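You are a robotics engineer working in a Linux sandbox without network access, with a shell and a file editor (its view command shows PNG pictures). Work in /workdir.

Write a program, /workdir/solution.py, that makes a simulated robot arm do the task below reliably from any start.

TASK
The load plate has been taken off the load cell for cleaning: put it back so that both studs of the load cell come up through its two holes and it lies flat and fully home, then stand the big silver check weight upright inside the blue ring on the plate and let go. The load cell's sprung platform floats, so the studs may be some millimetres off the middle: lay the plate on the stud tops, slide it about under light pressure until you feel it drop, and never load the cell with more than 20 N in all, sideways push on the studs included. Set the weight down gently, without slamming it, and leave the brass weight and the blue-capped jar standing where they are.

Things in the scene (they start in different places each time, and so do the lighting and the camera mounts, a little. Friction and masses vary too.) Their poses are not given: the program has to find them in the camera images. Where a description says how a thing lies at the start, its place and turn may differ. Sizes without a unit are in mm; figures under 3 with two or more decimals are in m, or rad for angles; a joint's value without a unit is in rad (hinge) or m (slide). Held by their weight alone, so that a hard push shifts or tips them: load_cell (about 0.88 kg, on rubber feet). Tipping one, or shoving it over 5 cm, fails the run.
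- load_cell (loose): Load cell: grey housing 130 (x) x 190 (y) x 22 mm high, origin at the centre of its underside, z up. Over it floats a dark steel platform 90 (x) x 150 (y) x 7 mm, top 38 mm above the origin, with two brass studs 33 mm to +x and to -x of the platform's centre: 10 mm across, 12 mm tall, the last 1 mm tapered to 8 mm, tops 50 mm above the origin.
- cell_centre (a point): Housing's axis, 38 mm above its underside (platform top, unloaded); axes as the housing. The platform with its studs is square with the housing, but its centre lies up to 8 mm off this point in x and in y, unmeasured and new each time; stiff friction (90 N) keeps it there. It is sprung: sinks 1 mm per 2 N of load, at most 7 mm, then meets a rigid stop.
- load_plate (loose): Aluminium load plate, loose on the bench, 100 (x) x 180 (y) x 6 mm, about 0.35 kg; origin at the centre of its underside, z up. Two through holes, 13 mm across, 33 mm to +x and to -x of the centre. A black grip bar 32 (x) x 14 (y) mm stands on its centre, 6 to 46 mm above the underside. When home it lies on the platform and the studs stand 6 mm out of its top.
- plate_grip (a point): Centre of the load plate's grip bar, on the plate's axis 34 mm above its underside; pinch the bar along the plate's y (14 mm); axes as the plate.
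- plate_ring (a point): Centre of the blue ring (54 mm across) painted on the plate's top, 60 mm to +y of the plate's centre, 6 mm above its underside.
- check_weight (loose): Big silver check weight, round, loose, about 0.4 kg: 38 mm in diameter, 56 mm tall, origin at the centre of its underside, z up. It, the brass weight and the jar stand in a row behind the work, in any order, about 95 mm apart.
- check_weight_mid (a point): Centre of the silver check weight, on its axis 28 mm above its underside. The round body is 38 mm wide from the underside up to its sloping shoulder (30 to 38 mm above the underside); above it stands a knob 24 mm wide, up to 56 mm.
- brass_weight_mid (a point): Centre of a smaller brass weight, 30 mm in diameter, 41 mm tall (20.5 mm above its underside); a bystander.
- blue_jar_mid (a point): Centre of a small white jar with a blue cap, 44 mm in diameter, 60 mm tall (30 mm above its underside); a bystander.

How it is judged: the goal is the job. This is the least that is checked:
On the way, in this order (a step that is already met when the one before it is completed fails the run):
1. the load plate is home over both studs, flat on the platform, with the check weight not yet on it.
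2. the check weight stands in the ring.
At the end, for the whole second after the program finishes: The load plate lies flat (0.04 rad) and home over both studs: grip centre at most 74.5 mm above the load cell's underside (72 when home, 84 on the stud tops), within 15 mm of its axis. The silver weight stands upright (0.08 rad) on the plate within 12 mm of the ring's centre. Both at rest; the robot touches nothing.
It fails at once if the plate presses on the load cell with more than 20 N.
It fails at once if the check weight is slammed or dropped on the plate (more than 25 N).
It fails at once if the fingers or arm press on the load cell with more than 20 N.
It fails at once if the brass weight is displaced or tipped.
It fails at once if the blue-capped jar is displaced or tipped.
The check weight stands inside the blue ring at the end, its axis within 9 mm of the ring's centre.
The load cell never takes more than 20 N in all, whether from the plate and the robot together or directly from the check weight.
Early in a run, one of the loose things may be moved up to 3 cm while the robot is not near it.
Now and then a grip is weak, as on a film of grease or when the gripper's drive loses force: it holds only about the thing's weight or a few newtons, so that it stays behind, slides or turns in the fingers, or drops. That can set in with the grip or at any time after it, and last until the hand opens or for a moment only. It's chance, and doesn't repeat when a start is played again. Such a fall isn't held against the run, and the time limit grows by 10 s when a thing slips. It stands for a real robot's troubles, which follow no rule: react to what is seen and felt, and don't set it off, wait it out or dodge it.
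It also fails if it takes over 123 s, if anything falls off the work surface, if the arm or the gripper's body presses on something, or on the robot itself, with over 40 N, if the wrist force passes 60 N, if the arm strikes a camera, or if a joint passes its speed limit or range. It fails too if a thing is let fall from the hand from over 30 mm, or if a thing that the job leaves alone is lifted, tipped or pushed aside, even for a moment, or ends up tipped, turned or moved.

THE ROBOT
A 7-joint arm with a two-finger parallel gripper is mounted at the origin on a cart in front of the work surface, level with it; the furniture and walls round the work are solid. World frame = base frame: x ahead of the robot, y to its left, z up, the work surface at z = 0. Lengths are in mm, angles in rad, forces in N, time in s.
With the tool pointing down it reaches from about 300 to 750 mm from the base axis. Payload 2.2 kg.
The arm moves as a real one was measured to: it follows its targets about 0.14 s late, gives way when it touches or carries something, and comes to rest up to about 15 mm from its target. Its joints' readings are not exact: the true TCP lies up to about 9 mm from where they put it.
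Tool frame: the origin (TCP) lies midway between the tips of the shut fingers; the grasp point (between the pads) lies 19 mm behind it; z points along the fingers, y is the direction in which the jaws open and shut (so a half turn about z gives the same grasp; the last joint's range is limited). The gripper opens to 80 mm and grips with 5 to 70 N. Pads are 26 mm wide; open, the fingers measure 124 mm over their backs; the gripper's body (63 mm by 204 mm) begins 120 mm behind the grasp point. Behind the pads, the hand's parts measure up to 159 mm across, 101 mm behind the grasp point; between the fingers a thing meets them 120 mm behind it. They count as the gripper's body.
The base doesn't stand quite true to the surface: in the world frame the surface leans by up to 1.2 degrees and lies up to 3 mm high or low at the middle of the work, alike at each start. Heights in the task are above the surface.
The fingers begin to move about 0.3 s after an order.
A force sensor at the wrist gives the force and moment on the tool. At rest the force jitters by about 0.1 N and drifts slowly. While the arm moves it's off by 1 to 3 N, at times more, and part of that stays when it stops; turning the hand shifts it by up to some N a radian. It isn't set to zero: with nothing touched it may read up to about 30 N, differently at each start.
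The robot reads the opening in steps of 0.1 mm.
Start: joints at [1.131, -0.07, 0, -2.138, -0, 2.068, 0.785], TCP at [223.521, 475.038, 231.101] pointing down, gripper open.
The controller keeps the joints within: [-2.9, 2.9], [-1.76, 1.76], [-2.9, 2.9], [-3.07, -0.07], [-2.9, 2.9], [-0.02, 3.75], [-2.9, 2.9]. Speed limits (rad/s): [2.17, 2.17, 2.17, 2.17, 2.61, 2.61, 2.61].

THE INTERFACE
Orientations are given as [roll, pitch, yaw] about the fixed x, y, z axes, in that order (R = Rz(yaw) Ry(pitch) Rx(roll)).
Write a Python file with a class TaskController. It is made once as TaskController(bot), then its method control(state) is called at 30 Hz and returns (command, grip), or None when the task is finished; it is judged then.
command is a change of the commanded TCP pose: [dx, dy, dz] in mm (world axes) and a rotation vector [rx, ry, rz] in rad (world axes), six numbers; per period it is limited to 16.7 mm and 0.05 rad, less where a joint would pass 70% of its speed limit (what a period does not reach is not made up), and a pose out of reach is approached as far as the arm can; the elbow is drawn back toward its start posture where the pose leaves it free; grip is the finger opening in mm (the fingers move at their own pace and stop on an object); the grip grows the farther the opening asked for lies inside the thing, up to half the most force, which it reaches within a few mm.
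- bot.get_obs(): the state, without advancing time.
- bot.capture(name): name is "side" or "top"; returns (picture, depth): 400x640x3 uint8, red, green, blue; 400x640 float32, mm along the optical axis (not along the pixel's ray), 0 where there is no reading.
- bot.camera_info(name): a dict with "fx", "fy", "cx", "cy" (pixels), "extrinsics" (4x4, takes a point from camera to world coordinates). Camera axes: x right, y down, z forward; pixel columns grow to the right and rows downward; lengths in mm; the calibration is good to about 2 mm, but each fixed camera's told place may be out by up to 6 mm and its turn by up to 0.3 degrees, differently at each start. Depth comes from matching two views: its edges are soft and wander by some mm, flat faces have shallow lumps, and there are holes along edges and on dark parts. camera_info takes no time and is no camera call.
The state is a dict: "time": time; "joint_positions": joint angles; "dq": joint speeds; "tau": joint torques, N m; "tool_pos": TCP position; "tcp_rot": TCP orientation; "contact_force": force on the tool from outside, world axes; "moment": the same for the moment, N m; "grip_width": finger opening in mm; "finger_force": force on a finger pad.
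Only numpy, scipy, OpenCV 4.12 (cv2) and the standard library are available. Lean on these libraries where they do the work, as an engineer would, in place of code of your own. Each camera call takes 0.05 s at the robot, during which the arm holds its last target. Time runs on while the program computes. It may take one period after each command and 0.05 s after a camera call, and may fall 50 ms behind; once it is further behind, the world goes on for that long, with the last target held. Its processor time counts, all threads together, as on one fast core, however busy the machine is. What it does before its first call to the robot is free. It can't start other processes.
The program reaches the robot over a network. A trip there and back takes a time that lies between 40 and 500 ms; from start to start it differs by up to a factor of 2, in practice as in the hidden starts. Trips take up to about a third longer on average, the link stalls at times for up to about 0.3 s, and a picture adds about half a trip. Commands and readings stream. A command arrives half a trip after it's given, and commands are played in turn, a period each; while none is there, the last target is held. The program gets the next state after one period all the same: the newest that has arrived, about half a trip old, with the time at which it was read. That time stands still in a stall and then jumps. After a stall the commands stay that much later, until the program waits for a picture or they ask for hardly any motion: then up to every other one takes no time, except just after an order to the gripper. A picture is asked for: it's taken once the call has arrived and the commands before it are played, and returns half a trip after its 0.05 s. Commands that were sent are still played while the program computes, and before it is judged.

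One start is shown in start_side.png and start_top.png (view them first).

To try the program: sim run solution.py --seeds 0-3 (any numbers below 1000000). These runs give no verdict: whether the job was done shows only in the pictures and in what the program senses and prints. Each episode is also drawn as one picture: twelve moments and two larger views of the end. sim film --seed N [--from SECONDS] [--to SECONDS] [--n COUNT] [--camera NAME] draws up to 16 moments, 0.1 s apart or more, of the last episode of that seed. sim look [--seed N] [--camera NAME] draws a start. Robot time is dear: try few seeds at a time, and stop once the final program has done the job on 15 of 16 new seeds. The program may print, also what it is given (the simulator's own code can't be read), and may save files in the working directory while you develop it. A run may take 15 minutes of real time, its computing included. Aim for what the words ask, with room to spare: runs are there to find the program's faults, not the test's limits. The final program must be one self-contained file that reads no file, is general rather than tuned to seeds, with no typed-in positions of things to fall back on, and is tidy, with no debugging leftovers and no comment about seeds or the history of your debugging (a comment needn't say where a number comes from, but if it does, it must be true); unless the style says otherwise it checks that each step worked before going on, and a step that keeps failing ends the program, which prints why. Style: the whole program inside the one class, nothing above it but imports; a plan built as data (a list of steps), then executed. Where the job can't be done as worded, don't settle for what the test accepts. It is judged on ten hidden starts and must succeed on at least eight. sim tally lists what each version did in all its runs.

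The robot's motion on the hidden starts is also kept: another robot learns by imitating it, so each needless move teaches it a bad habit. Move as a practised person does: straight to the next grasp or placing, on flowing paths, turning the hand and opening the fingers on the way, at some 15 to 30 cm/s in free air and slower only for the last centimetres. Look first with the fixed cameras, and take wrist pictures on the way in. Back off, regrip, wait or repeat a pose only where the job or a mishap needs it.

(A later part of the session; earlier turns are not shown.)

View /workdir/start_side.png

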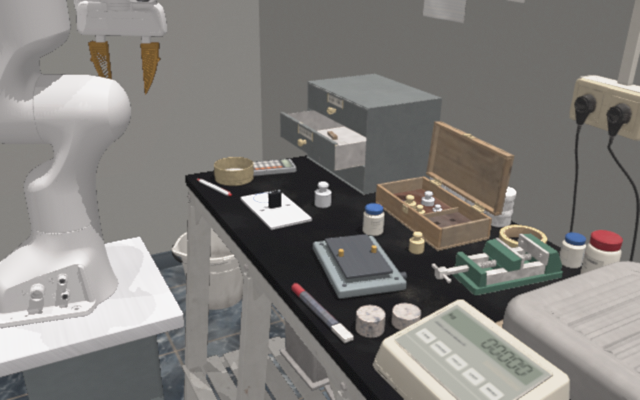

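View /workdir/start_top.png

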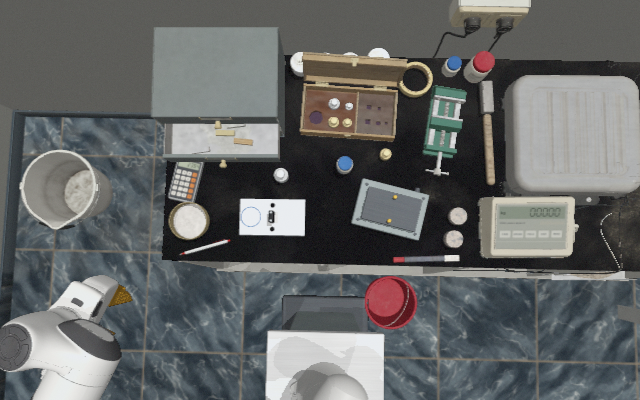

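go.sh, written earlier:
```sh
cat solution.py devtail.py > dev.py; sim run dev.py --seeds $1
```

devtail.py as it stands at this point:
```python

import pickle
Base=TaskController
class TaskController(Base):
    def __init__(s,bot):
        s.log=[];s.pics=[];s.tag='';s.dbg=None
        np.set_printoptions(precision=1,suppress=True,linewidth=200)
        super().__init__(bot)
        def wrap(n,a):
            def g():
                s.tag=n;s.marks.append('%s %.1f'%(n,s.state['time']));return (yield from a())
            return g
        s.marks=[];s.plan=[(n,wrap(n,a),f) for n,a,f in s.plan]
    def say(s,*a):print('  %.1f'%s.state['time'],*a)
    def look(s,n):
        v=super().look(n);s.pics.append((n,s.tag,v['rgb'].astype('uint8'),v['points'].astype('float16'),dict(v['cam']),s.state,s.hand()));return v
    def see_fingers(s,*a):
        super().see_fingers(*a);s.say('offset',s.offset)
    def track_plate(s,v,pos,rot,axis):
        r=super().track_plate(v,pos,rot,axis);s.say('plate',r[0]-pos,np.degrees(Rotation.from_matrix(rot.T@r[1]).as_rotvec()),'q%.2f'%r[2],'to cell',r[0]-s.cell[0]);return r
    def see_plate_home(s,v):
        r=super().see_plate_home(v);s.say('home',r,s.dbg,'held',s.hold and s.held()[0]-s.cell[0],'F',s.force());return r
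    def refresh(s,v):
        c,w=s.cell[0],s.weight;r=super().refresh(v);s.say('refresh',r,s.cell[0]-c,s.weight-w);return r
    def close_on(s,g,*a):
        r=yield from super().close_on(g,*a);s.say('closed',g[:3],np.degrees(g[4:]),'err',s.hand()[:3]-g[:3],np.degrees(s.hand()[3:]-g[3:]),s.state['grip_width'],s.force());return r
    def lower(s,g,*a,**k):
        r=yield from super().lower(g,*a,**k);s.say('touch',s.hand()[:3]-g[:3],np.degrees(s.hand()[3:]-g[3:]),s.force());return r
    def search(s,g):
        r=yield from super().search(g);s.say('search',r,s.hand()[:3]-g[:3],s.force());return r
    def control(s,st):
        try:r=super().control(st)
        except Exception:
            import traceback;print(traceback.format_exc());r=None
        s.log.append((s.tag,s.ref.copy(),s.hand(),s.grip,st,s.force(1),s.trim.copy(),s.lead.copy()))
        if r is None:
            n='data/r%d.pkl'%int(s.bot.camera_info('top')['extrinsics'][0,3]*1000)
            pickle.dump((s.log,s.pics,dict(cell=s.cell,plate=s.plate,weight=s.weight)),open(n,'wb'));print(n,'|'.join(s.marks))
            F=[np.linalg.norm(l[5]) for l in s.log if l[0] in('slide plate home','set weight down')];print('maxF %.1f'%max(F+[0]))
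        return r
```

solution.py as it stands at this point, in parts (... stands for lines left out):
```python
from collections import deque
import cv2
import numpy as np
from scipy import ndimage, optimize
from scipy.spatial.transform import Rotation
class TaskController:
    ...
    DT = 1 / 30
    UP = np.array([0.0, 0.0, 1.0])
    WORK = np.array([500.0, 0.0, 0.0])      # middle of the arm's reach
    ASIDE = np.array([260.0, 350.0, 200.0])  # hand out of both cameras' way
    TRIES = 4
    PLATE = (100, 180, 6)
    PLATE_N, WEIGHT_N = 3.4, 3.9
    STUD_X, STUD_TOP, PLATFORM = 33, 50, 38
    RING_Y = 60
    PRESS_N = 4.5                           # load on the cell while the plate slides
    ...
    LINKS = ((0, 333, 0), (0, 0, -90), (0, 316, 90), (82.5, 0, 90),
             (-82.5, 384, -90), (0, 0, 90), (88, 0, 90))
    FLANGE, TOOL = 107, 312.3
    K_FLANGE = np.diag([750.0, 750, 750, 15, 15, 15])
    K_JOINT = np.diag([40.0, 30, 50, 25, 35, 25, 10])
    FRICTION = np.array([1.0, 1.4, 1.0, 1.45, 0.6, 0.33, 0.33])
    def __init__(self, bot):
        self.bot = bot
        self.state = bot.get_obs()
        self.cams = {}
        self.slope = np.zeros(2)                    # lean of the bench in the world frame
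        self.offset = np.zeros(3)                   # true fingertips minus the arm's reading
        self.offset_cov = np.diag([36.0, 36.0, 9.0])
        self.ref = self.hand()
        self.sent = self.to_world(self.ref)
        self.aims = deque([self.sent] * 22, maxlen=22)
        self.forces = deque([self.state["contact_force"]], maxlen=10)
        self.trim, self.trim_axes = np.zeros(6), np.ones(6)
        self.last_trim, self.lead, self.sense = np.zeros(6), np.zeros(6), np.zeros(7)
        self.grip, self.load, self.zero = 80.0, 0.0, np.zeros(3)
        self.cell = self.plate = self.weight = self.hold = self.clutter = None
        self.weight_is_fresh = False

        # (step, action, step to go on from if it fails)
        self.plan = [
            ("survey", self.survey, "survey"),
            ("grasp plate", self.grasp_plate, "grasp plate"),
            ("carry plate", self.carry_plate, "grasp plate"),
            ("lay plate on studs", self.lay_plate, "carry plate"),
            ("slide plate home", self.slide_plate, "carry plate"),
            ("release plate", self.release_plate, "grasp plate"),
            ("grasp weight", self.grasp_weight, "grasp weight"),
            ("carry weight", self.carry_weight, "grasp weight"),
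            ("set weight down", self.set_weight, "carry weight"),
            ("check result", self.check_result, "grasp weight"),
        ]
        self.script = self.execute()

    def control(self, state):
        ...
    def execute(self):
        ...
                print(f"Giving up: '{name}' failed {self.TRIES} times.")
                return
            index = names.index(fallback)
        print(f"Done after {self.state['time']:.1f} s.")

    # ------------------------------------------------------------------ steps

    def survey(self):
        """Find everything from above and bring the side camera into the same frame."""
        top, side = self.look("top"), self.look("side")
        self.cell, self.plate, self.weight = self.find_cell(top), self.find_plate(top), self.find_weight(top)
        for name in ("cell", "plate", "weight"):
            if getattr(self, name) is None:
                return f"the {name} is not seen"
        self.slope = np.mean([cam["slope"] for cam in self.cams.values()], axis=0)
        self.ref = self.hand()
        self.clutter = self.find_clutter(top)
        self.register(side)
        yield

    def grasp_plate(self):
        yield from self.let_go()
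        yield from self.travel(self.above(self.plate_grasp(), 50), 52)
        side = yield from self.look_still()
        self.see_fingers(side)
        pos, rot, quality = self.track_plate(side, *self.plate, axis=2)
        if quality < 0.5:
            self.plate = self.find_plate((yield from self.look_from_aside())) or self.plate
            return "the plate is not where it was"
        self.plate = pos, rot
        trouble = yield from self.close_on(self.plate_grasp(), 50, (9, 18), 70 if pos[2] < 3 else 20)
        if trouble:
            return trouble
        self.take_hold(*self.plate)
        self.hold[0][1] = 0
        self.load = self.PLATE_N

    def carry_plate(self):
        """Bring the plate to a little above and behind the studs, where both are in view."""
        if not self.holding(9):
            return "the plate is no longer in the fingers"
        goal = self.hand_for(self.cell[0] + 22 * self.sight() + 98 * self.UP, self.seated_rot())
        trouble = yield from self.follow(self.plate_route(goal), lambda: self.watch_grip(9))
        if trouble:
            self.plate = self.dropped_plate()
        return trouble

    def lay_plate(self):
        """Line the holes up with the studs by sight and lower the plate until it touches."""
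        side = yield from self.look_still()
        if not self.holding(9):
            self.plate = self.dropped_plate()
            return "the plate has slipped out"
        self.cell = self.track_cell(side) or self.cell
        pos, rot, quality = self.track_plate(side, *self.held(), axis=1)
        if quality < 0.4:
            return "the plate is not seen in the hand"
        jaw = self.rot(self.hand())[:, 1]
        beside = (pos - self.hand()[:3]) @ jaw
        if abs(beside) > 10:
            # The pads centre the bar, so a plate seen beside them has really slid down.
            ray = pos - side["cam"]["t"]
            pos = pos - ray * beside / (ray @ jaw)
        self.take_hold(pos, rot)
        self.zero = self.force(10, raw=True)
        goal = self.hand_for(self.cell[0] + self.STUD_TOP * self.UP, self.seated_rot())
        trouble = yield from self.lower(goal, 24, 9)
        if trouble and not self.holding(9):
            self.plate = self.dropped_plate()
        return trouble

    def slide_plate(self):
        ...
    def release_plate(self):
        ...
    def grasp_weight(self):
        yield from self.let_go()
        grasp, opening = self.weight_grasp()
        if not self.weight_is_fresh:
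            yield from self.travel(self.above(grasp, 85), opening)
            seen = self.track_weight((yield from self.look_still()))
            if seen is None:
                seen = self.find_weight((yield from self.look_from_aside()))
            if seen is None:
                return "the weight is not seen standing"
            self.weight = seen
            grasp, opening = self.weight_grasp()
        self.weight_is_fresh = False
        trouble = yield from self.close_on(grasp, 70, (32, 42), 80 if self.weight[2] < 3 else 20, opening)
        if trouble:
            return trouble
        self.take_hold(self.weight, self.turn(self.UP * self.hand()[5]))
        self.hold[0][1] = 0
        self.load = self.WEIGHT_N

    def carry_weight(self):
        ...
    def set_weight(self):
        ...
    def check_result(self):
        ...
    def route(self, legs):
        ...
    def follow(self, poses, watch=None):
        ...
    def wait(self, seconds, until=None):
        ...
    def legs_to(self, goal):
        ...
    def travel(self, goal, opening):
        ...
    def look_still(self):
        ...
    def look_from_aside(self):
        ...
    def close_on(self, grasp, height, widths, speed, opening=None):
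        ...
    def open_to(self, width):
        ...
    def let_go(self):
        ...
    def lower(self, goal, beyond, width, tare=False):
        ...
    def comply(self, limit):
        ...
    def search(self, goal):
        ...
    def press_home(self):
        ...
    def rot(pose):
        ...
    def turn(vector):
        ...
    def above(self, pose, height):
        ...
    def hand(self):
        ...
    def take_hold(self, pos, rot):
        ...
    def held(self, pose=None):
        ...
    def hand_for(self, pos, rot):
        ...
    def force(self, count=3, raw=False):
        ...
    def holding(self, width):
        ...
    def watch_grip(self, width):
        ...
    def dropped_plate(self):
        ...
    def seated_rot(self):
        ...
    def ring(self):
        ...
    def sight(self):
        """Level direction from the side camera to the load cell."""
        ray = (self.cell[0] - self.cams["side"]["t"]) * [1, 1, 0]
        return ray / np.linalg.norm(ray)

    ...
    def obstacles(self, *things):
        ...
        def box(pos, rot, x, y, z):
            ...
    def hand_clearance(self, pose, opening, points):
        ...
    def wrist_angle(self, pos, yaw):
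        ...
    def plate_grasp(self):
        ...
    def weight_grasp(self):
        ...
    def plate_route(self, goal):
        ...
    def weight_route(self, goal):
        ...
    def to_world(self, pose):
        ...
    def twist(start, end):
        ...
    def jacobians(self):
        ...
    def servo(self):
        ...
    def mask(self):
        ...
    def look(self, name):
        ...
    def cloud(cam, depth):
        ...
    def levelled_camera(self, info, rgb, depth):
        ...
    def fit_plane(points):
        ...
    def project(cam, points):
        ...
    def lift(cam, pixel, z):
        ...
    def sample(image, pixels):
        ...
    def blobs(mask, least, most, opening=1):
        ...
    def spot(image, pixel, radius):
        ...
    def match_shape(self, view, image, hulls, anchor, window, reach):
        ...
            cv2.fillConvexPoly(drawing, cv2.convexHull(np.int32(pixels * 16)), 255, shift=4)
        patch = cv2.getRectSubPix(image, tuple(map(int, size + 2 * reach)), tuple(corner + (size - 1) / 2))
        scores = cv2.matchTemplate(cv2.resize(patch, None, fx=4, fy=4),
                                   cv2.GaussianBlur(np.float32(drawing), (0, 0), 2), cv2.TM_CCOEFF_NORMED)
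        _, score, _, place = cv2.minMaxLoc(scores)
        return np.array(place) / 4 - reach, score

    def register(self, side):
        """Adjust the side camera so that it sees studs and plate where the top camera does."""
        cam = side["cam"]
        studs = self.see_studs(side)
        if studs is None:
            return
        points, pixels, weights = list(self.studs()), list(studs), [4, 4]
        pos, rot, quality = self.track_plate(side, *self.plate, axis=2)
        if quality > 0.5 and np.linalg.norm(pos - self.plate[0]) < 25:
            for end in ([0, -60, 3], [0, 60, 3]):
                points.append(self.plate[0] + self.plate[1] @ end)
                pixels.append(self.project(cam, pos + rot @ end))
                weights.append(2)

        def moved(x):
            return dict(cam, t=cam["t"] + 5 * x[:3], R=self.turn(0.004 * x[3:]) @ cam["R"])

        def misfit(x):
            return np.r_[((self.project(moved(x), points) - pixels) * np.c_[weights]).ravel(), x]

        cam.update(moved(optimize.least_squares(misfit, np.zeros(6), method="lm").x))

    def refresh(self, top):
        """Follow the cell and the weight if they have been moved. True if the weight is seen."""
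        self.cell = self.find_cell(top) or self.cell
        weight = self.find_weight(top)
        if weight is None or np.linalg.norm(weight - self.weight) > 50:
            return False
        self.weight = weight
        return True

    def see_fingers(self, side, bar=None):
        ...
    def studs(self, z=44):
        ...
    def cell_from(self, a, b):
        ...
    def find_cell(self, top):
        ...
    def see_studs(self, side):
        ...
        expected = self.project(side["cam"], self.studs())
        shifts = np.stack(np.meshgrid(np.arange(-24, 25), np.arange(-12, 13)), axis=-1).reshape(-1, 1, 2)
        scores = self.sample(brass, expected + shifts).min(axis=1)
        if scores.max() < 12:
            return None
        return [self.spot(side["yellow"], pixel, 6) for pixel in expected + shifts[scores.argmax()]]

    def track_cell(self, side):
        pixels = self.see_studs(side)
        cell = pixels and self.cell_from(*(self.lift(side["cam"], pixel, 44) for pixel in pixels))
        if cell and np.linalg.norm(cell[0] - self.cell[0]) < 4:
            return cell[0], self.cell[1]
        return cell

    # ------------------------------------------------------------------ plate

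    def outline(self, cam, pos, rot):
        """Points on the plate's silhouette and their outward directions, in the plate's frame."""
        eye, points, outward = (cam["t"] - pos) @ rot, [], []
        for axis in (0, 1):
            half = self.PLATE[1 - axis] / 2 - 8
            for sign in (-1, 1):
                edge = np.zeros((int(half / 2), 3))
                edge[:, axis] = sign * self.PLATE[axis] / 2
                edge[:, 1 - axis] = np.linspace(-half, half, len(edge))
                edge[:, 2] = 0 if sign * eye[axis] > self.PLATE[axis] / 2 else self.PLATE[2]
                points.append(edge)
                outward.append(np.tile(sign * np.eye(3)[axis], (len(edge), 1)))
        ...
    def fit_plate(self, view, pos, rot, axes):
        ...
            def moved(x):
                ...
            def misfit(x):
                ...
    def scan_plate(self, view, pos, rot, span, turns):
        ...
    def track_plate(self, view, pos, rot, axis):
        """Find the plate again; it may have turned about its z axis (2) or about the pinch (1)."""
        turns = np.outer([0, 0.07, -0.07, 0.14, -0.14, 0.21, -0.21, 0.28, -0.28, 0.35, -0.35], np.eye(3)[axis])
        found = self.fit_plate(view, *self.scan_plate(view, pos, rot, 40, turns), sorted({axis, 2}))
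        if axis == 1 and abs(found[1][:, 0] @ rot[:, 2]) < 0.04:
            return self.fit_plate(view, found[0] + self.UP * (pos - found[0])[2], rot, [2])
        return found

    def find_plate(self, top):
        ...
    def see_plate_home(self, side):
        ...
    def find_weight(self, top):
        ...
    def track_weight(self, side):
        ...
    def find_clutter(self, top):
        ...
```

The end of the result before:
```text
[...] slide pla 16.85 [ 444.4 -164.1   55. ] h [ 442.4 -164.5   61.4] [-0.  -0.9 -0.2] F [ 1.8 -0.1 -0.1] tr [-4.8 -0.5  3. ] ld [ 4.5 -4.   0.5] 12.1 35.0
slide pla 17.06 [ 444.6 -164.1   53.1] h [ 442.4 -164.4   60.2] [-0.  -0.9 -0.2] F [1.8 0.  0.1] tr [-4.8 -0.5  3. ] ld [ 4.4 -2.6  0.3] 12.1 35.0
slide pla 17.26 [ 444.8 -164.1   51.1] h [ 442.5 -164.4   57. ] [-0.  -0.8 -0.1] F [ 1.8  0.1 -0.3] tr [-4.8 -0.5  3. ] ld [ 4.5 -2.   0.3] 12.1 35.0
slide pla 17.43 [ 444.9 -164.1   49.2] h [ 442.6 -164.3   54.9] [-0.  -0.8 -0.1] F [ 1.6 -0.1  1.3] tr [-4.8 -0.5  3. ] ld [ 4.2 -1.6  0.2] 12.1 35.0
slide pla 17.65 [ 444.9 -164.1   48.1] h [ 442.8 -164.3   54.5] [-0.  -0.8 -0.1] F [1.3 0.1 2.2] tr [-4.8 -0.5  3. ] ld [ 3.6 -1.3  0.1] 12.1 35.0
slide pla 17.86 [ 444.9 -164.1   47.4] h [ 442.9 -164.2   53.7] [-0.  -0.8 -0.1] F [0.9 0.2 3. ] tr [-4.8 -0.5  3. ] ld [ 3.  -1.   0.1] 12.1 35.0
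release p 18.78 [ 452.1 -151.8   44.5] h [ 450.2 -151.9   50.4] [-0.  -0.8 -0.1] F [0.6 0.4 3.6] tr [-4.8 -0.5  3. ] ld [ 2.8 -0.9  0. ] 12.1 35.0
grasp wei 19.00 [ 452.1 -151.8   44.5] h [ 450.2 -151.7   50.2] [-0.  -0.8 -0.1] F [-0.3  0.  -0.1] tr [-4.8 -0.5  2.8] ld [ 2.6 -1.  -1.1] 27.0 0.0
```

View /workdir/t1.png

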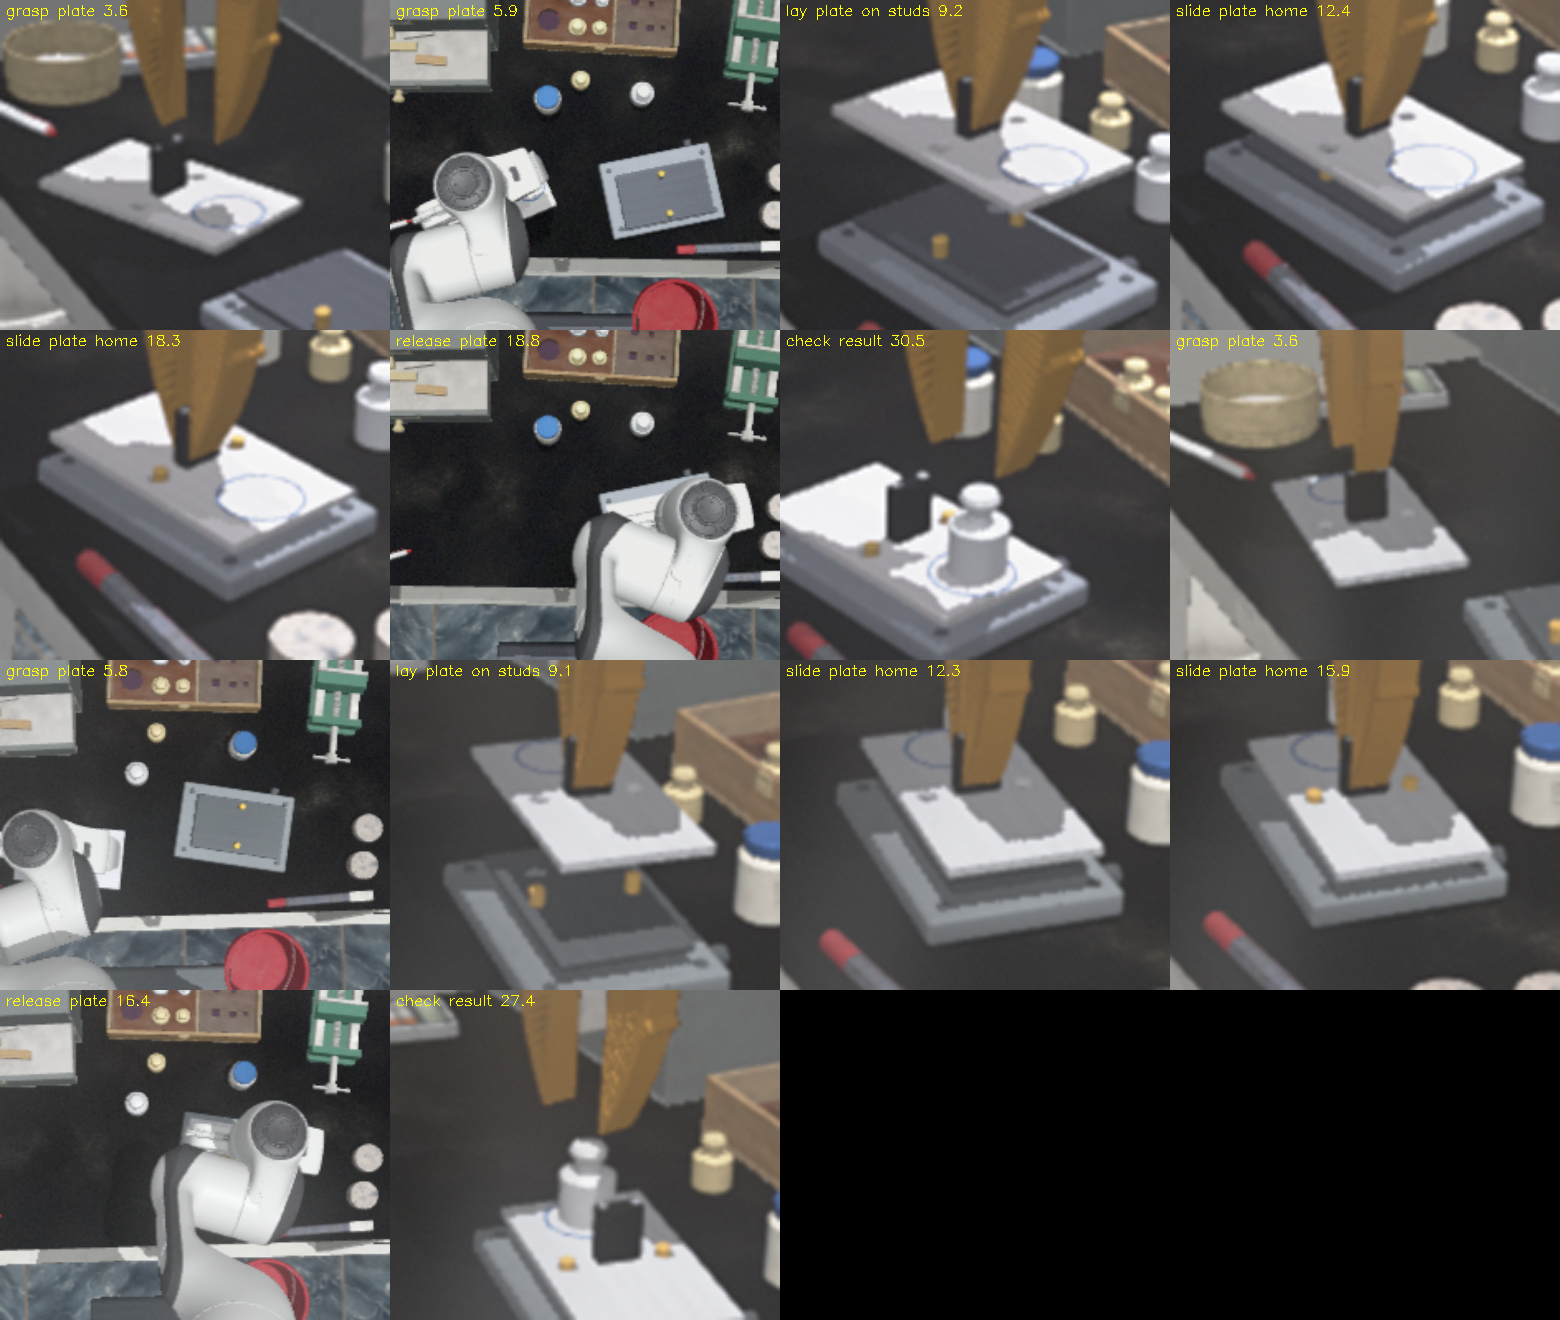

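```bash
cd /workdir; python3 - <<'E'
s=open('solution.py').read()
def rep(a,b,n=1):
    global s
    assert s.count(a)>=1,a
    s=s.replace(a,b)
def cut(a,b,new=''):
    global s
    i=s.index(a);j=s.index(b,i);s=s[:i]+new+s[j:]
cut('    def survey(self):','    def grasp_plate','''    def survey(self):
        """Find everything from above."""
        top = self.look("top")
        self.cell, self.plate, self.weight = self.find_cell(top), self.find_plate(top), self.find_weight(top)
        yield
        for name in ("cell", "plate", "weight"):
            if getattr(self, name) is None:
                return f"the {name} is not seen"
        self.slope = top["cam"]["slope"]
        self.ref = self.hand()
        self.clutter = self.find_clutter(top)

''')
cut('    def register(self','    def refresh(')
cut('    def track_cell(self','    # ------------------------------------------------------------------ plate','''    def track_cell(self, side):
        """Take the studs' place from the side picture. The first small difference from the top
        camera is their mounts' error, so all that was seen from above shifts along."""
        pixels = self.see_studs(side)
        cell = pixels and self.cell_from(*(self.lift(side["cam"], pixel, 44) for pixel in pixels))
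        if not cell:
            return
        shift = cell[0] - self.cell[0]
        if not self.cameras_agree and np.linalg.norm(shift) < 24:
            self.cams["top"]["t"] += shift
            self.weight, self.clutter = self.weight + shift, self.clutter + shift
            self.cameras_agree = True
        unturned = np.linalg.norm(cell[1] - self.cell[1]) < 0.06
        self.cell = cell[0], self.cell[1] if unturned else cell[1]

''')
rep('self.cell = self.track_cell(side) or self.cell','self.track_cell(side)')
rep('self.weight_is_fresh = False\n\n','self.weight_is_fresh = self.cameras_agree = False\n\n')
rep('22 * self.sight() + 98','36 * self.sight() + 98')
rep('(32, 42)','(29, 42)')
rep('''        ray = (self.cell[0] - self.cams["side"]["t"]) * [1, 1, 0]''','''        ray = (self.cell[0] - self.cams["side"]["t"]) * [1, 1, 0]''')
rep('self.scan_plate(view, pos, rot, 40, turns)','self.scan_plate(view, pos, rot, 48, turns)')
open('solution.py','w').write(s)
s=open('devtail.py').read()
rep('    def refresh(','''    def track_cell(s,v):
        c=s.cell;super().track_cell(v);s.say('cell',s.cell[0]-c[0],s.cameras_agree)
    def refresh(''')
rep("s.state,s.hand()));return v","s.state,s.hand()));s.extra.append((s.cell,s.plate,s.hold,s.offset.copy(),s.weight));return v")
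rep("s.log=[];","s.log=[];s.extra=[];")
rep("dict(cell=","dict(extra=s.extra,cell=")
open('devtail.py','w').write(s)
E
sh go.sh 0-7
```

```text
seed 0: ran (31.92 s, 0.15 s of it while the program computed)
  peaks (forces smoothed over 0.04 s; joint_speed as a share of its limit): {'wrist_N': 5.26, 'joint_speed': 0.38}
  printed:
      3.7 offset [-8.3 -2.4 -4. ]
      3.7 plate [-8.2 -0.7  0. ] [0.  0.  0.4] q0.84 to cell [ 78.5 203.8   0. ]
      6.0 refresh True [-0.  0.  0.] [0. 0. 0.]
      6.4 closed [573.1 142.   17.1] [-5.7 29.5] err [-0.5  1.3 -1.8] [ 0.6 -0.2  0. ] 13.13 [-0.2 -0.3 -0.9]
      10.1 cell [-6.8 -1.9  0. ] True
      10.1 plate [0.7 3.5 0. ] [-0.   0.   0.1] q0.93 to cell [20.3 36.3 93.8]
      13.5 touch [ 0.9  1.8 -1.8] [-0.  -0.2  0. ] [-1.1 -0.2  2.1]
      14.0 home False (array([ 8.3,  1.3, 36. ]), np.float64(0.6209677419354839), array([-2.3, -2.9], dtype=float32)) held [ 2.1  1.3 46.7] F [-1.1 -0.2  2.1]
      14.0 plate [-1.   1.4  0. ] [ 0.   0.  -0.1] q0.91 to cell [ 1.1  2.7 48.9]
      15.3 search True [-1.9 -1.2 -3.4] [ 0.2 -0.1 -0.5]
      17.0 offset [-3.9  3.8 -3.8]
      17.0 home True (array([ 1.1, -0.5, 36. ]), np.float64(0.9112903225806451), array([94.5, 95.5], dtype=float32)) held [ 4.   3.8 37.7] F [-1.1  0.3  3.1]
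      17.6 refresh True [0. 0. 0.] [0. 0. 0.]
      22.1 closed [633.3 -51.2  10. ] [ 0.  35.9] err [-1.2 -2.6 -0.8] [-0.1 -0.  -0.2] 33.936 [-2.3  5.9 -1.1]
      27.4 touch [ 1.5  0.4 -1.9] [-0.2 -0.1  0.2] [-0.1  0.5  2.4]
    Done after 30.5 s.
    data/r404247.pkl survey 0.0|grasp plate 0.5|carry plate 6.4|lay plate on studs 9.4|slide plate home 13.5|release plate 17.0|grasp weight 17.7|carry weight 22.1|set weight down 25.0|check result 28.4
    maxF 8.3
seed 1: ran (30.19 s, 0.28 s of it while the program computed)
  peaks (forces smoothed over 0.04 s; joint_speed as a share of its limit): {'wrist_N': 5.31, 'joint_speed': 0.34}
  printed:
      3.5 offset [-1.7 -5.6 -3.4]
      3.5 plate [ 8.4 -9.5  0. ] [0.  0.  0.6] q1.00 to cell [-18.1 258.3   0. ]
      6.0 refresh True [ 0. -0.  0.] [-0.2  0.3  0. ]
      6.5 closed [468.7 119.6  17. ] [ 0.  -3.9] err [-0.   0.5 -1.6] [ 0.2  0.2 -0.2] 12.019 [-1.1 -0.1 -0.2]
      9.4 cell [ 8.  -9.4  0. ] True
      9.4 plate [ 1.1  4.8 -0. ] [ 0.  -0.   0.7] q0.64 to cell [10.9 43.6 93.3]
      12.4 touch [0.2 0.9 1.3] [ 0.1 -0.2  0.1] [-0.1  0.2  2. ]
      12.9 home False (array([ 0.,  0., 36.]), 0.0, array([-0.6,  0.2], dtype=float32)) held [ 1.   1.2 50.1] F [-0.1  0.2  2. ]
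      12.9 plate [ 0.9  4.5 -0. ] [ 0.  0. -1.] q0.73 to cell [ 2.   5.7 49. ]
      14.5 search True [-2.   0.9 -3.4] [-0.1  0.9 -0.2]
      16.6 offset [ 5.3  5.  -6.3]
      16.6 home True (array([ 0.8,  0.6, 36. ]), np.float64(0.717741935483871), array([61.5, 94.5], dtype=float32)) held [ 6.7 10.2 34.3] F [-0.6  0.7  3. ]
      17.2 refresh True [0. 0. 0.] [-0.3 -0.1  0. ]
      21.8 closed [605.2  -9.5  10. ] [ 0.  -6.9] err [-0.6 -1.8 -0.7] [-0.2 -0.1  0.1] 33.229 [-0.7  1.2  0.9]
      26.0 touch [ 0.4  0.3 -1. ] [-0.1 -0.3  0.2] [0.6 1.4 2. ]
    Done after 28.7 s.
    data/r404054.pkl survey 0.0|grasp plate 0.5|carry plate 6.5|lay plate on studs 8.6|slide plate home 12.4|release plate 16.6|grasp weight 17.4|carry weight 21.8|set weight down 23.7|check result 26.8
    maxF 5.3
seed 2: ran (28.67 s, 0.15 s of it while the program computed)
  peaks (forces smoothed over 0.04 s; joint_speed as a share of its limit): {'wrist_N': 6.91, 'joint_speed': 0.36}
  printed:
      3.1 offset [-5.1  0.  -1.2]
      3.1 plate [-0.1 10.9  0. ] [ 0.  0. -0.] q0.78 to cell [-38.6 225.6   0. ]
      5.4 refresh True [-27.    9.4   0. ] [0.1 0.  0. ]
      5.8 closed [455.9 196.2  17. ] [0.  5.4] err [ 1.8 -4.9 -1.9] [ 0.   0.  -0.2] 14.039000000000001 [ 0.6 -3.4  1.5]
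      8.5 cell [-1.8  5.6  0. ] True
      8.5 plate [1.2 9.5 0. ] [-0.   0.   2.7] q0.89 to cell [17.1 39.  91.9]
      11.8 touch [ 0.2  0.7 -0.6] [-0.1 -0.1  0. ] [-0.   1.5  2.2]
      12.3 home False (array([  2.8, -12.1,  36. ]), np.float64(0.5), array([-5.5, -5.8], dtype=float32)) held [ 0.8  0.6 47.8] F [-0.   1.5  2.2]
      12.3 plate [-2.   1.5 -0. ] [-0.  -0.   0.5] q0.87 to cell [-1.2  2.  48.9]
      13.2 search True [-0.1 -0.7 -3.3] [0.4 0.9 0.4]
      14.8 offset [ 1.2 10.9 -2.9]
      14.8 home True (array([ 1.1,  1.3, 36. ]), np.float64(0.8387096774193549), array([92.5, 66.5], dtype=float32)) held [ 6.1 10.2 35.9] F [0.4 0.6 3. ]
      15.3 refresh True [0. 0. 0.] [0. 0. 0.]
      20.0 closed [626.3 -29.4  10. ] [  0.  -15.2] err [-1.1  1.1 -0.6] [ 0.1  0.  -0.1] 33.734 [ 0.2  0.6 -0.5]
      24.7 touch [ 0.5 -0.3 -1.5] [ 0.1 -0.  -0. ] [-0.  -0.2  2. ]
    Done after 27.2 s.
    data/r390128.pkl survey 0.0|grasp plate 0.4|carry plate 5.8|lay plate on studs 7.9|slide plate home 11.8|release plate 14.8|grasp weight 15.5|carry weight 20.0|set weight down 22.7|check result 25.5
    maxF 5.5
seed 3: ran (74.29 s, 0.4 s of it while the program computed)
  peaks (forces smoothed over 0.04 s; joint_speed as a share of its limit): {'wrist_N': 5.72, 'joint_speed': 0.6}
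  printed:
      3.4 offset [-0.3 -3.1 -1.8]
      3.4 plate [5.  8.2 0. ] [0.  0.  0.1] q0.94 to cell [ 14.2 231.5   0. ]
      5.6 refresh True [0. 0. 0.] [0. 0. 0.]
      6.1 closed [520.9 144.3  17. ] [  0.  113.5] err [-1.5  1.  -1.6] [-0.1 -0.3 -0. ] 12.120000000000001 [-1.4  0.5  1.8]
      9.8 cell [5.8 7.7 0. ] True
      9.8 plate [13.1 12.8  0. ] [-0.   0.  -0.9] q0.63 to cell [26.  33.3 95.4]
      12.5 touch [0.6 0.1 5.1] [   0.1    0.4 -359.9] [-1.3  0.1  2.1]
      12.9 home False (array([ 0.,  0., 36.]), 0.0, array([14.6, -3.3], dtype=float32)) held [ 1.3  0.5 53.8] F [-1.3  0.1  2.1]
      12.9 plate [ 6.6 12.   0. ] [0.  0.  0.6] q0.57 to cell [ 7.8 12.5 48.9]
      15.4 search True [-2.5  0.1 -4.5] [ 0.5  1.2 -0.4]
      17.1 offset [ 5.3  9.4 -4.1]
      17.1 home True (array([-0.5,  3.1, 36. ]), np.float64(0.6451612903225806), array([48.1, 47.5], dtype=float32)) held [ 3.6 13.  35.4] F [-0.8  0.8  3.1]
      17.6 refresh True [0. 0. 0.] [0. 0. 0.]
    17.8 s, release plate: the fingers do not open
      19.4 offset [ 5.3  9.4 -4.1]
      19.4 plate [-0.2  0.4  0. ] [0.  0.  0.1] q0.75 to cell [-0.5  1.9 36. ]
      23.1 refresh True [0. 0. 0.] [0. 0. 0.]
      23.6 closed [512.  -77.7  59. ] [  0.  182.8] err [ 0.1  0.2 -0.1] [   0.     0.1 -359.9] 11.918 [ 0.5  0.  -0.3]
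      25.4 cell [-0. -0.  0.] True
      25.4 plate [ 0.2  2.1 -0. ] [ 0.  -0.   0.3] q0.58 to cell [16.8 32.6 96. ]
      28.5 touch [-0.7 -2.  -1.9] [   0.2    0.2 -360.1] [-0.5  0.5  2.2]
      28.9 home False (array([11.3, 15.4, 36. ]), np.float64(0.8387096774193549), array([3.9, 3.7], dtype=float32)) held [ 0.5 -1.6 47. ] F [-0.5  0.5  2.2]
      28.9 plate [-2.3 -3.6  0. ] [ 0.  -0.  -0.2] q0.67 to cell [-1.7 -5.2 48.9]
      30.0 search True [-0.4 -0.6 -3.5] [0.2 0.4 0.6]
      31.6 offset [ 4.8  8.4 -3.2]
      31.6 home True (array([-0.3,  2.5, 36. ]), np.float64(0.7096774193548387), array([48. , 48.5], dtype=float32)) held [-2.3 -0.1 38.3] F [-0.6  0.5  3. ]
      32.1 refresh True [0. 0. 0.] [0. 0. 0.]
    32.3 s, release plate: the fingers do not open
      33.8 offset [ 5.8  8.3 -2.9]
      33.8 plate [0.3 1.8 0. ] [ 0.   0.  -0.2] q0.74 to cell [ 0.2  3.1 36. ]
      37.6 refresh True [0. 0. 0.] [0. 0. 0.]
      38.1 closed [512.6 -76.5  59. ] [  0.  182.7] err [ 0.3 -1.3 -0.1] [   0.1    0.2 -360. ] 11.918 [ 0.5 -2.2  0.1]
      39.8 cell [0.  0.1 0. ] True
      39.8 plate [ 0.5  3.1 -0. ] [-0.  -0.   0.4] q0.59 to cell [17.5 37.  95.8]
      43.0 touch [-0.2 -0.7 -2. ] [   0.2    0.2 -360.1] [-0.9  0.5  2.1]
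      43.5 home False (array([11.2, 15. , 36. ]), np.float64(0.8306451612903226), array([ 3.2, -0.5], dtype=float32)) held [-0.  -0.8 46.8] F [-0.9  0.5  2.1]
      43.5 plate [-2.  -3.7 -0. ] [-0.   0.  -0.1] q0.67 to cell [-2.  -4.5 49. ]
      44.4 search True [-1.2 -0.7 -4.5] [ 0.1  0.3 -0.2]
      46.0 offset [ 4.7  8.2 -3.1]
      46.0 home True (array([ 0.4,  2.1, 36. ]), np.float64(0.7096774193548387), array([48.5, 47.5], dtype=float32)) held [-2.   0.3 37.3] F [-1.1  0.6  3.1]
      46.5 refresh True [0. 0. 0.] [0. 0. 0.]
    46.7 s, release plate: the fingers do not open
      48.2 offset [ 5.1  8.  -3.1]
      48.2 plate [0.9 1.9 0. ] [ 0.   0.  -0.2] q0.75 to cell [ 1.1  2.9 36. ]
      52.0 refresh True [0. 0. 0.] [0. 0. 0.]
      52.4 closed [513.6 -76.6  59. ] [  0.  182.3] err [ 0.  -0.8  0.6] [   0.2    0.1 -359.9] 12.322 [-0.5 -0.4  0.1]
      54.2 cell [0.  0.3 0. ] True
      54.2 plate [-0.3  2.2  0. ] [ 0.  -0.   0.7] q0.65 to cell [16.9 34.9 96.3]
      57.4 touch [ 0.  -0.7 -2.1] [   0.1    0.2 -360.1] [-0.6  1.1  2.1]
      57.8 home False (array([11.3, 15.3, 36. ]), np.float64(0.7741935483870968), array([6.5, 3. ], dtype=float32)) held [ 0.4 -0.8 46.4] F [-0.6  1.1  2.1]
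      57.8 plate [-2.2 -2.9 -0. ] [-0.  -0.  -0.1] q0.68 to cell [-1.9 -3.7 49. ]
      58.7 search True [-2.4 -0.4 -6.4] [ 0.1  1.  -0.1]
      60.2 offset [ 4.6  8.2 -2.6]
      60.2 home True (array([ 1.9,  2.1, 36. ]), np.float64(0.6935483870967742), array([48.5, 48.5], dtype=float32)) held [-0.3  0.4 38.4] F [-0.8  0.9  3. ]
      60.7 refresh True [0. 0. 0.] [0. 0. 0.]
      65.3 closed [641.5  37.5  10. ] [  0.  121.7] err [-0.4  0.3 -1.5] [-0.1  0.1 -0.1] 33.027 [ 1.3  0.8 -1.2]
      70.2 touch [-0.3  0.8 -1.5] [-0.  -0.1 -0.1] [-0.1 -0.1  2.1]
    Done after 72.7 s.
    data/r405413.pkl survey 0.0|grasp plate 0.4|carry plate 6.1|lay plate on studs 9.1|slide plate home 12.5|release plate 17.1|grasp plate 17.8|carry plate 23.6|lay plate on studs 24.8|slide plate home 28.5|release plate 31.6|grasp plate 32.3|carry plate 38.1|lay plate on studs 39.2|slide plate home 43.0|release plate 46.0|grasp plate 46.7|carry plate 52.4|lay plate on studs 53.6|slide plate home 57.4|release plate 60.2|grasp weight 61.0|carry weight 65.3|set weight down 68.3|check result 71.0
    maxF 6.3
seed 4: ran (30.37 s, 0.24 s of it while the program computed)
  peaks (forces smoothed over 0.04 s; joint_speed as a share of its limit): {'wrist_N': 5.06, 'joint_speed': 0.22}
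  printed:
      3.5 offset [-7.7 -5.7 -4.9]
      3.5 plate [ 0.6 -7.6  0. ] [ 0.   0.  -0.1] q0.87 to cell [-86.5 235.2   0. ]
      6.3 refresh True [-0.  0.  0.] [-0.1 -0.2  0. ]
      6.8 closed [447.9 120.5  17. ] [0.  3.1] err [ 0.7  0.3 -1.6] [ 0.3  0.3 -0.4] 12.019 [0.2 0.3 0.1]
      9.7 cell [ 0.9 -8.7  0. ] True
      9.7 plate [ 1.8 -4.7 -0.2] [-0.   4.7 -1.4] q0.73 to cell [20.5 33.3 93.9]
      12.9 touch [-0.9  2.   2.8] [ 0.4 -0.4 -0. ] [-1.  -0.   2.1]
      13.5 home False (array([ 5.3, -5.1, 36. ]), np.float64(0.33064516129032256), array([-3.5, -2.5], dtype=float32)) held [-0.1  2.  50.2] F [-1.  -0.   2.1]
      13.5 plate [ 0.6  9.9 -0. ] [0.  0.  1.7] q0.78 to cell [ 0.6 11.8 48.9]
      15.2 search True [ 0.   1.  -3.6] [ 0.2  0.1 -0.3]
      17.3 offset [-3.7  0.6 -4.4]
      17.3 home True (array([ 4. ,  4.7, 36. ]), np.float64(0.6935483870967742), array([55. , 79.5], dtype=float32)) held [ 5.   7.7 40.1] F [-0.5  0.5  3.5]
      17.9 refresh True [0. 0. 0.] [0.1 0.2 0. ]
      22.5 closed [589.7  24.   10. ] [ 0.  27.2] err [-1.8 -3.1 -0.9] [-0.5  0.3 -0. ] 34.138000000000005 [-0.7 -2.  -0.4]
      26.1 touch [-1.6  2.2 -0.2] [ 0.  -0.   0.2] [-0.1  1.6  2.1]
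    Done after 28.8 s.
    data/r406268.pkl survey 0.0|grasp plate 0.5|carry plate 6.8|lay plate on studs 8.9|slide plate home 12.9|release plate 17.3|grasp weight 18.1|carry weight 22.5|set weight down 24.2|check result 27.0
    maxF 6.5
seed 5: stopped at 133.01 s: out of time (133.01 s, 0.3 s of it while the program computed)
  peaks (forces smoothed over 0.04 s; joint_speed as a share of its limit): {'wrist_N': 7.48, 'joint_speed': 0.27}
  printed:
      3.2 offset [-8.6 -2.6 -3.3]
      3.2 plate [-2.6  5.3  0. ] [0.  0.  0.2] q0.76 to cell [-120.6  228.1    0. ]
      5.4 refresh True [ 18.7 -13.8   0. ] [0.  0.1 0. ]
      5.9 closed [429.2 111.3  17. ] [0.  9.3] err [ 0.1 -0.7 -1.7] [ 0.1  0.1 -0.1] 12.120000000000001 [-0.2 -0.6  0.6]
    6.8 s, carry plate: the load has slipped out
      9.1 offset [-8.2 -0.8 -2.1]
      9.1 plate [-0.6 11.1  0. ] [0. 0. 0.] q0.73 to cell [-143.8  253.1    0. ]
      11.2 refresh True [0. 0. 0.] [-0.1 -0.1  0. ]
      11.7 closed [424.7 122.4  17. ] [0.  9.6] err [-0.6 -1.1 -1.4] [-0.2  0.1 -0.2] 12.120000000000001 [ 0.1 -1.1  0.5]
      14.6 cell [-1.5  0.9  0. ] True
      14.6 plate [ 4.3 11.2 -0. ] [ 0.  -0.   1.2] q0.47 to cell [26.6 37.3 92.7]
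      17.2 touch [-1.1 -0.1  5.8] [ 0.2 -0.2 -0.2] [-0.5 -0.3  2. ]
      17.6 home False (array([11.7, -3.2, 36. ]), np.float64(0.5967741935483871), array([-2.2, -2. ], dtype=float32)) held [-0.2  1.1 54.5] F [-0.5 -0.3  2. ]
      17.6 plate [4.1 5.7 0.1] [ 0.  -2.9 -0.1] q0.65 to cell [ 4.   6.8 49.1]
      33.6 search False [ 0.1 -1.6 -3.6] [-3.5 -4.7  5.3]
      33.9 home False (array([10.4, 12.5, 36. ]), np.float64(0.7258064516129032), array([78.5, 12. ], dtype=float32)) held [ 0.1 -1.7 46.3] F [-3.5 -4.7  5.3]
      33.9 plate [0.1 5.3 0. ] [-0.  -0.   1.4] q0.72 to cell [ 0.3  3.6 47.3]
      50.0 search False [-0.2  3.2 -2.3] [-2.1 -4.1  4.9]
      50.4 home False (array([ 9.6, 12.8, 36. ]), np.float64(0.5645161290322581), array([88., 12.], dtype=float32)) held [-0.1  3.1 47.6] F [-2.1 -4.1  4.9]
      50.4 plate [-0.  -0.2  0. ] [0.  0.  0.4] q0.67 to cell [-0.1  2.9 47.5]
      66.4 search False [-1.1  2.8 -2.3] [-0.2 -4.9  4.4]
      66.7 home False (array([ 8.6, 13.2, 36. ]), np.float64(0.5483870967741935), array([90.5, 13. ], dtype=float32)) held [-0.8  2.7 47.7] F [-0.2 -4.9  4.4]
    66.7 s, slide plate home: the plate does not drop over the studs
      68.5 cell [-1.7 -1.2  0. ] True
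      68.5 plate [ 0.7  2.2 -0. ] [-0.   0.  -2.3] q0.74 to cell [17.6 48.5 96. ]
      70.5 touch [0.1 2.4 9.6] [ 0.  -0.1 -0.2] [-0.3  0.8  2.1]
      70.8 home False (array([ 0.,  0., 36.]), 0.0, array([-1.5, -1.5], dtype=float32)) held [ 0.1  2.4 59. ] F [-0.3  0.8  2.1]
      70.8 plate [10.6 14.8 -0. ] [0.  0.  0.2] q0.73 to cell [10.7 17.2 48.9]
      81.5 search True [ 1.5  6.6 -4.6] [1.5 0.9 1.2]
      85.8 home False (array([ 7.4, 14.2, 36. ]), np.float64(0.5967741935483871), array([99.5, 17.9], dtype=float32)) held [ 1.5  7.1 43.4] F [1.4 0.9 4.4]
      85.8 plate [-4.2 -9.1 -0. ] [ 0. -0. -0.] q0.65 to cell [-2.7 -2.  47.8]
      89.9 search True [-0.5  1.4 -4.5] [ 1.  -2.5  0.9]
      94.2 home False (array([ 4.8,  9.8, 36. ]), np.float64(0.7258064516129032), array([108.,  65.], dtype=float32)) held [ 0.2  1.1 40.9] F [-0.3 -1.5  4.6]
      94.2 plate [-6.9 -7.2  0. ] [-0.  -0.   1.1] q0.70 to cell [-6.6 -6.1 47.7]
      110.2 search False [-5.3 -6.  -4.2] [-4.4 -4.9  5.1]
      110.6 home False (array([ 4.3,  8.3, 36. ]), np.float64(0.717741935483871), array([105.,  60.], dtype=float32)) held [-5.4 -6.  45.8] F [-4.4 -4.9  5.1]
    110.6 s, slide plate home: the plate does not drop over the studs
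      112.4 cell [2.3 2.9 0. ] True
      112.4 plate [-1.5  0.1 -0. ] [ 0.  -0.  -1.4] q0.62 to cell [25.1 41.6 96.3]
      114.3 touch [ 3.1  3.4 10.7] [ 0.  -0.2 -0.4] [-0.9 -0.2  2.2]
      114.6 home False (array([ 6.2, 11. , 36. ]), np.float64(0.1935483870967742), array([ 3.5, -2.6], dtype=float32)) held [ 3.2  3.  60.2] F [-0.9 -0.2  2.2]
      114.6 plate [12.4 16.4 -0. ] [-0.   0.   0.2] q0.73 to cell [15.6 19.4 48.9]
      116.8 search True [ 1.8  4.6 -4.3] [-0.5  0.8  1.2]
      121.1 home False (array([ 8.9, 13.4, 36. ]), np.float64(0.5967741935483871), array([101.,  21.], dtype=float32)) held [ 1.8  4.5 44.2] F [-0.5  1.   3.9]
      121.1 plate [-3.9 -8.4 -0. ] [-0.  -0.  -0.1] q0.69 to cell [-2.  -3.9 48. ]
      125.3 search True [-1.3  0.8 -4.2] [-0.7 -2.5  1.7]
      127.2 home False (array([ 3.1,  7.8, 36. ]), np.float64(0.7419354838709677), array([104. ,  64.5], dtype=float32)) held [-0.7  0.4 39.9] F [-1.1 -1.8  4.5]
      127.2 plate [-7.5 -8.8  0. ] [-0.  -0.   0.7] q0.51 to cell [-8.2 -8.4 47.8]
seed 6: ran (67.67 s, 0.42 s of it while the program computed)
  peaks (forces smoothed over 0.04 s; joint_speed as a share of its limit): {'wrist_N': 5.55, 'joint_speed': 0.29}
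  printed:
      3.7 offset [-1.7 -3.  -2.1]
      3.7 plate [5.8 6.3 0. ] [ 0.   0.  -0.2] q0.94 to cell [ 94.4 257.7   0. ]
      5.9 refresh True [-0. -0.  0.] [ 0.1 -0.   0. ]
      6.4 closed [568.1 109.2  17. ] [ 0.  73.3] err [-0.8  0.6 -1.4] [ 0.  -0.3  0.4] 12.322 [0.  0.7 0.4]
      9.9 cell [4.9 6.5 0. ] True
      9.9 plate [-4.1 13.5 -0. ] [-0.  -0.   0.5] q0.74 to cell [10.8 37.9 94. ]
      12.4 touch [ 0.2 -0.2  5.8] [-0.2 -0.2  0. ] [-0.6 -0.   2.2]
      12.9 home False (array([ 0.,  0., 36.]), 0.0, array([-11.2,  -6. ], dtype=float32)) held [ 1.2  0.2 54.6] F [-0.6 -0.   2.2]
      12.9 plate [ 6.3 12.5 -0. ] [-0.   0.  -0.1] q0.83 to cell [ 7.5 12.7 48.9]
      15.4 search True [-1.6  0.1 -3.7] [0.6 0.3 0.3]
      17.3 offset [ 6.7 10.7 -3.9]
      17.3 home True (array([ 1.7,  2.6, 36. ]), np.float64(0.6774193548387096), array([61. , 86.5], dtype=float32)) held [ 7.2 13.6 35.5] F [0.2 0.1 3. ]
      17.8 refresh True [0. 0. 0.] [-0.3 -0.   0. ]
    18.0 s, release plate: the fingers do not open
      19.6 offset [ 7.1 11.2 -3.3]
      19.6 plate [0.6 1.8 0. ] [0.  0.  0.3] q0.75 to cell [ 1.5  3.1 36. ]
      23.4 refresh True [0. 0. 0.] [0. 0. 0.]
      23.9 closed [ 480.1 -138.9   59. ] [ 0.  -2.8] err [ 1.4 -0.6  1.6] [-0.2 -0.3  0. ] 11.918 [ 0.8 -3.5 -1. ]
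    24.8 s, carry plate: the load has slipped out
      27.4 offset [ 6.1 12.3 -3.1]
      27.4 plate [32.2 15.4  0. ] [ 0.   0.  -0.2] q0.44 to cell [32.8 18.2  0. ]
    31.6 s, grasp plate: the plate is not where it was
      34.8 offset [ 5.6  9.7 -5.1]
      34.8 plate [ 2.5  6.5 -0.2] [ 0.   0.  -1.5] q0.48 to cell [ 3.9  8.1 37.2]
    38.6 s, grasp plate: the plate is not where it was
      41.9 offset [ 5.6  9.7 -5.1]
      41.9 plate [ 1.1  1.  -0. ] [ 0.   0.  -1.5] q0.62 to cell [ 2.4  2.6 36.9]
      45.8 refresh True [0. 0. 0.] [0. 0. 0.]
      46.3 closed [ 481.1 -138.5   59.8] [-0.1 -4.6] err [-0.2 -2.4  1.4] [-0.  -0.2 -0.2] 11.514 [-0.8 -3.8  0.1]
      48.1 cell [0.1 0.8 0. ] True
      48.1 plate [-2.6 -3.6  0. ] [-0.   0.  -0.8] q0.73 to cell [15.3 29.3 95.3]
      51.1 touch [ 0.1 -1.  -0.6] [-0.1 -0.3 -0.1] [-0.4  0.   2.2]
      51.5 home False (array([10.3, -9. , 36. ]), np.float64(0.6290322580645161), array([-12.5,  -7. ], dtype=float32)) held [ 1.  -0.9 48.3] F [-0.4  0.   2.2]
      51.5 plate [-0.1  6.6  0. ] [-0.   0.   0.3] q0.79 to cell [ 1.   5.8 48.9]
      52.3 search True [-0.9  2.3 -4.2] [0.4 0.1 0.2]
      53.8 offset [ 7.  11.9 -3.7]
      53.8 home True (array([ 3.4,  1.1, 36. ]), np.float64(0.7258064516129032), array([62. , 86.5], dtype=float32)) held [ 1.7  3.4 39. ] F [-0.2  0.6  3.1]
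      54.3 refresh True [0. 0. 0.] [0. 0. 0.]
      58.7 closed [616.9 -38.8  10. ] [ 0.  -3.3] err [-0.8 -1.3 -0.6] [-0.2 -0.1  0. ] 34.037 [ 0.3  0.5 -0.1]
      63.6 touch [-0.   0.7 -1. ] [ 0.  0. -0.] [-0.3  0.2  2.1]
    Done after 66.1 s.
    data/r388255.pkl survey 0.0|grasp plate 0.4|carry plate 6.4|lay plate on studs 9.3|slide plate home 12.4|release plate 17.3|grasp plate 18.0|carry plate 23.9|grasp plate 24.8|grasp plate 31.6|grasp plate 38.6|carry plate 46.3|lay plate on studs 47.5|slide plate home 51.1|release plate 53.8|grasp weight 54.6|carry weight 58.7|set weight down 61.7|check result 64.4
    maxF 5.7
seed 7: ran (33.11 s, 0.17 s of it while the program computed)
  peaks (forces smoothed over 0.04 s; joint_speed as a share of its limit): {'wrist_N': 5.06, 'joint_speed': 0.44}
  printed:
      3.3 offset [-8.3  1.7 -1.5]
      3.3 plate [-4.4 12.   0. ] [ 0.   0.  -0.1] q0.77 to cell [ 58.  247.7   0. ]
      5.5 refresh True [0. 0. 0.] [23.5  7.9  0. ]
      6.0 closed [528.2 164.4  17. ] [ 0.  -6.7] err [-1.1  0.4 -1.7] [ 0.6  0.1 -0.4] 12.120000000000001 [-1.1 -0.3  0.2]
      9.3 cell [-4.1  6.8  0. ] True
      9.3 plate [ 4.8 10.7  0. ] [ 0.  -0.  -0.9] q0.65 to cell [26.4 33.5 93.7]
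      12.1 touch [-0.3  0.1  4.9] [-0.1 -0.1  0. ] [-0.4  0.6  2.1]
      12.8 home False (array([ 0.,  0., 36.]), 0.0, array([-4.2, -6.7], dtype=float32)) held [ 1.2  0.6 52.8] F [-0.4  0.6  2.1]
      12.8 plate [ 4.8  8.2 -0. ] [-0.   0.   0.2] q0.60 to cell [ 6.1  8.8 49. ]
      18.6 search True [-3.8 -2.2 -3.9] [2.  1.4 0.7]
      20.4 offset [-3.1 11.2 -3.3]
      20.4 home True (array([ 0.1, -0.2, 36. ]), np.float64(0.6612903225806451), array([46.9, 53. ], dtype=float32)) held [ 2.6  7.9 36.3] F [-0.2  1.1  3.1]
      20.9 refresh True [0. 0. 0.] [-0.6  0.3  0. ]
      25.2 closed [ 606.1 -170.9   10. ] [ 0.  40.4] err [-1.1 -1.3 -0.1] [-0.2  0.   0.3] 34.74400000000001 [ 1.6  0.9 -0.2]
      29.2 touch [-0.1 -0.4 -0.8] [ 0.1  0.1 -0.1] [0.3 0.3 2.1]
    Done after 31.6 s.
    data/r405397.pkl survey 0.0|grasp plate 0.4|carry plate 6.0|lay plate on studs 8.7|slide plate home 12.1|release plate 20.4|grasp weight 21.1|carry weight 25.2|set weight down 27.1|check result 29.9
    maxF 6.8
seed 0 drawn, picture: /workdir/pics/film_42_0.png
seed 1 drawn, picture: /workdir/pics/film_42_1.png
seed 2 drawn, picture: /workdir/pics/film_42_2.png
seed 3 drawn, picture: /workdir/pics/film_42_3.png
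seed 4 drawn, picture: /workdir/pics/film_42_4.png
seed 5 drawn, picture: /workdir/pics/film_42_5.png
seed 6 drawn, picture: /workdir/pics/film_42_6.png
seed 7 drawn, picture: /workdir/pics/film_42_7.png
8 run
```

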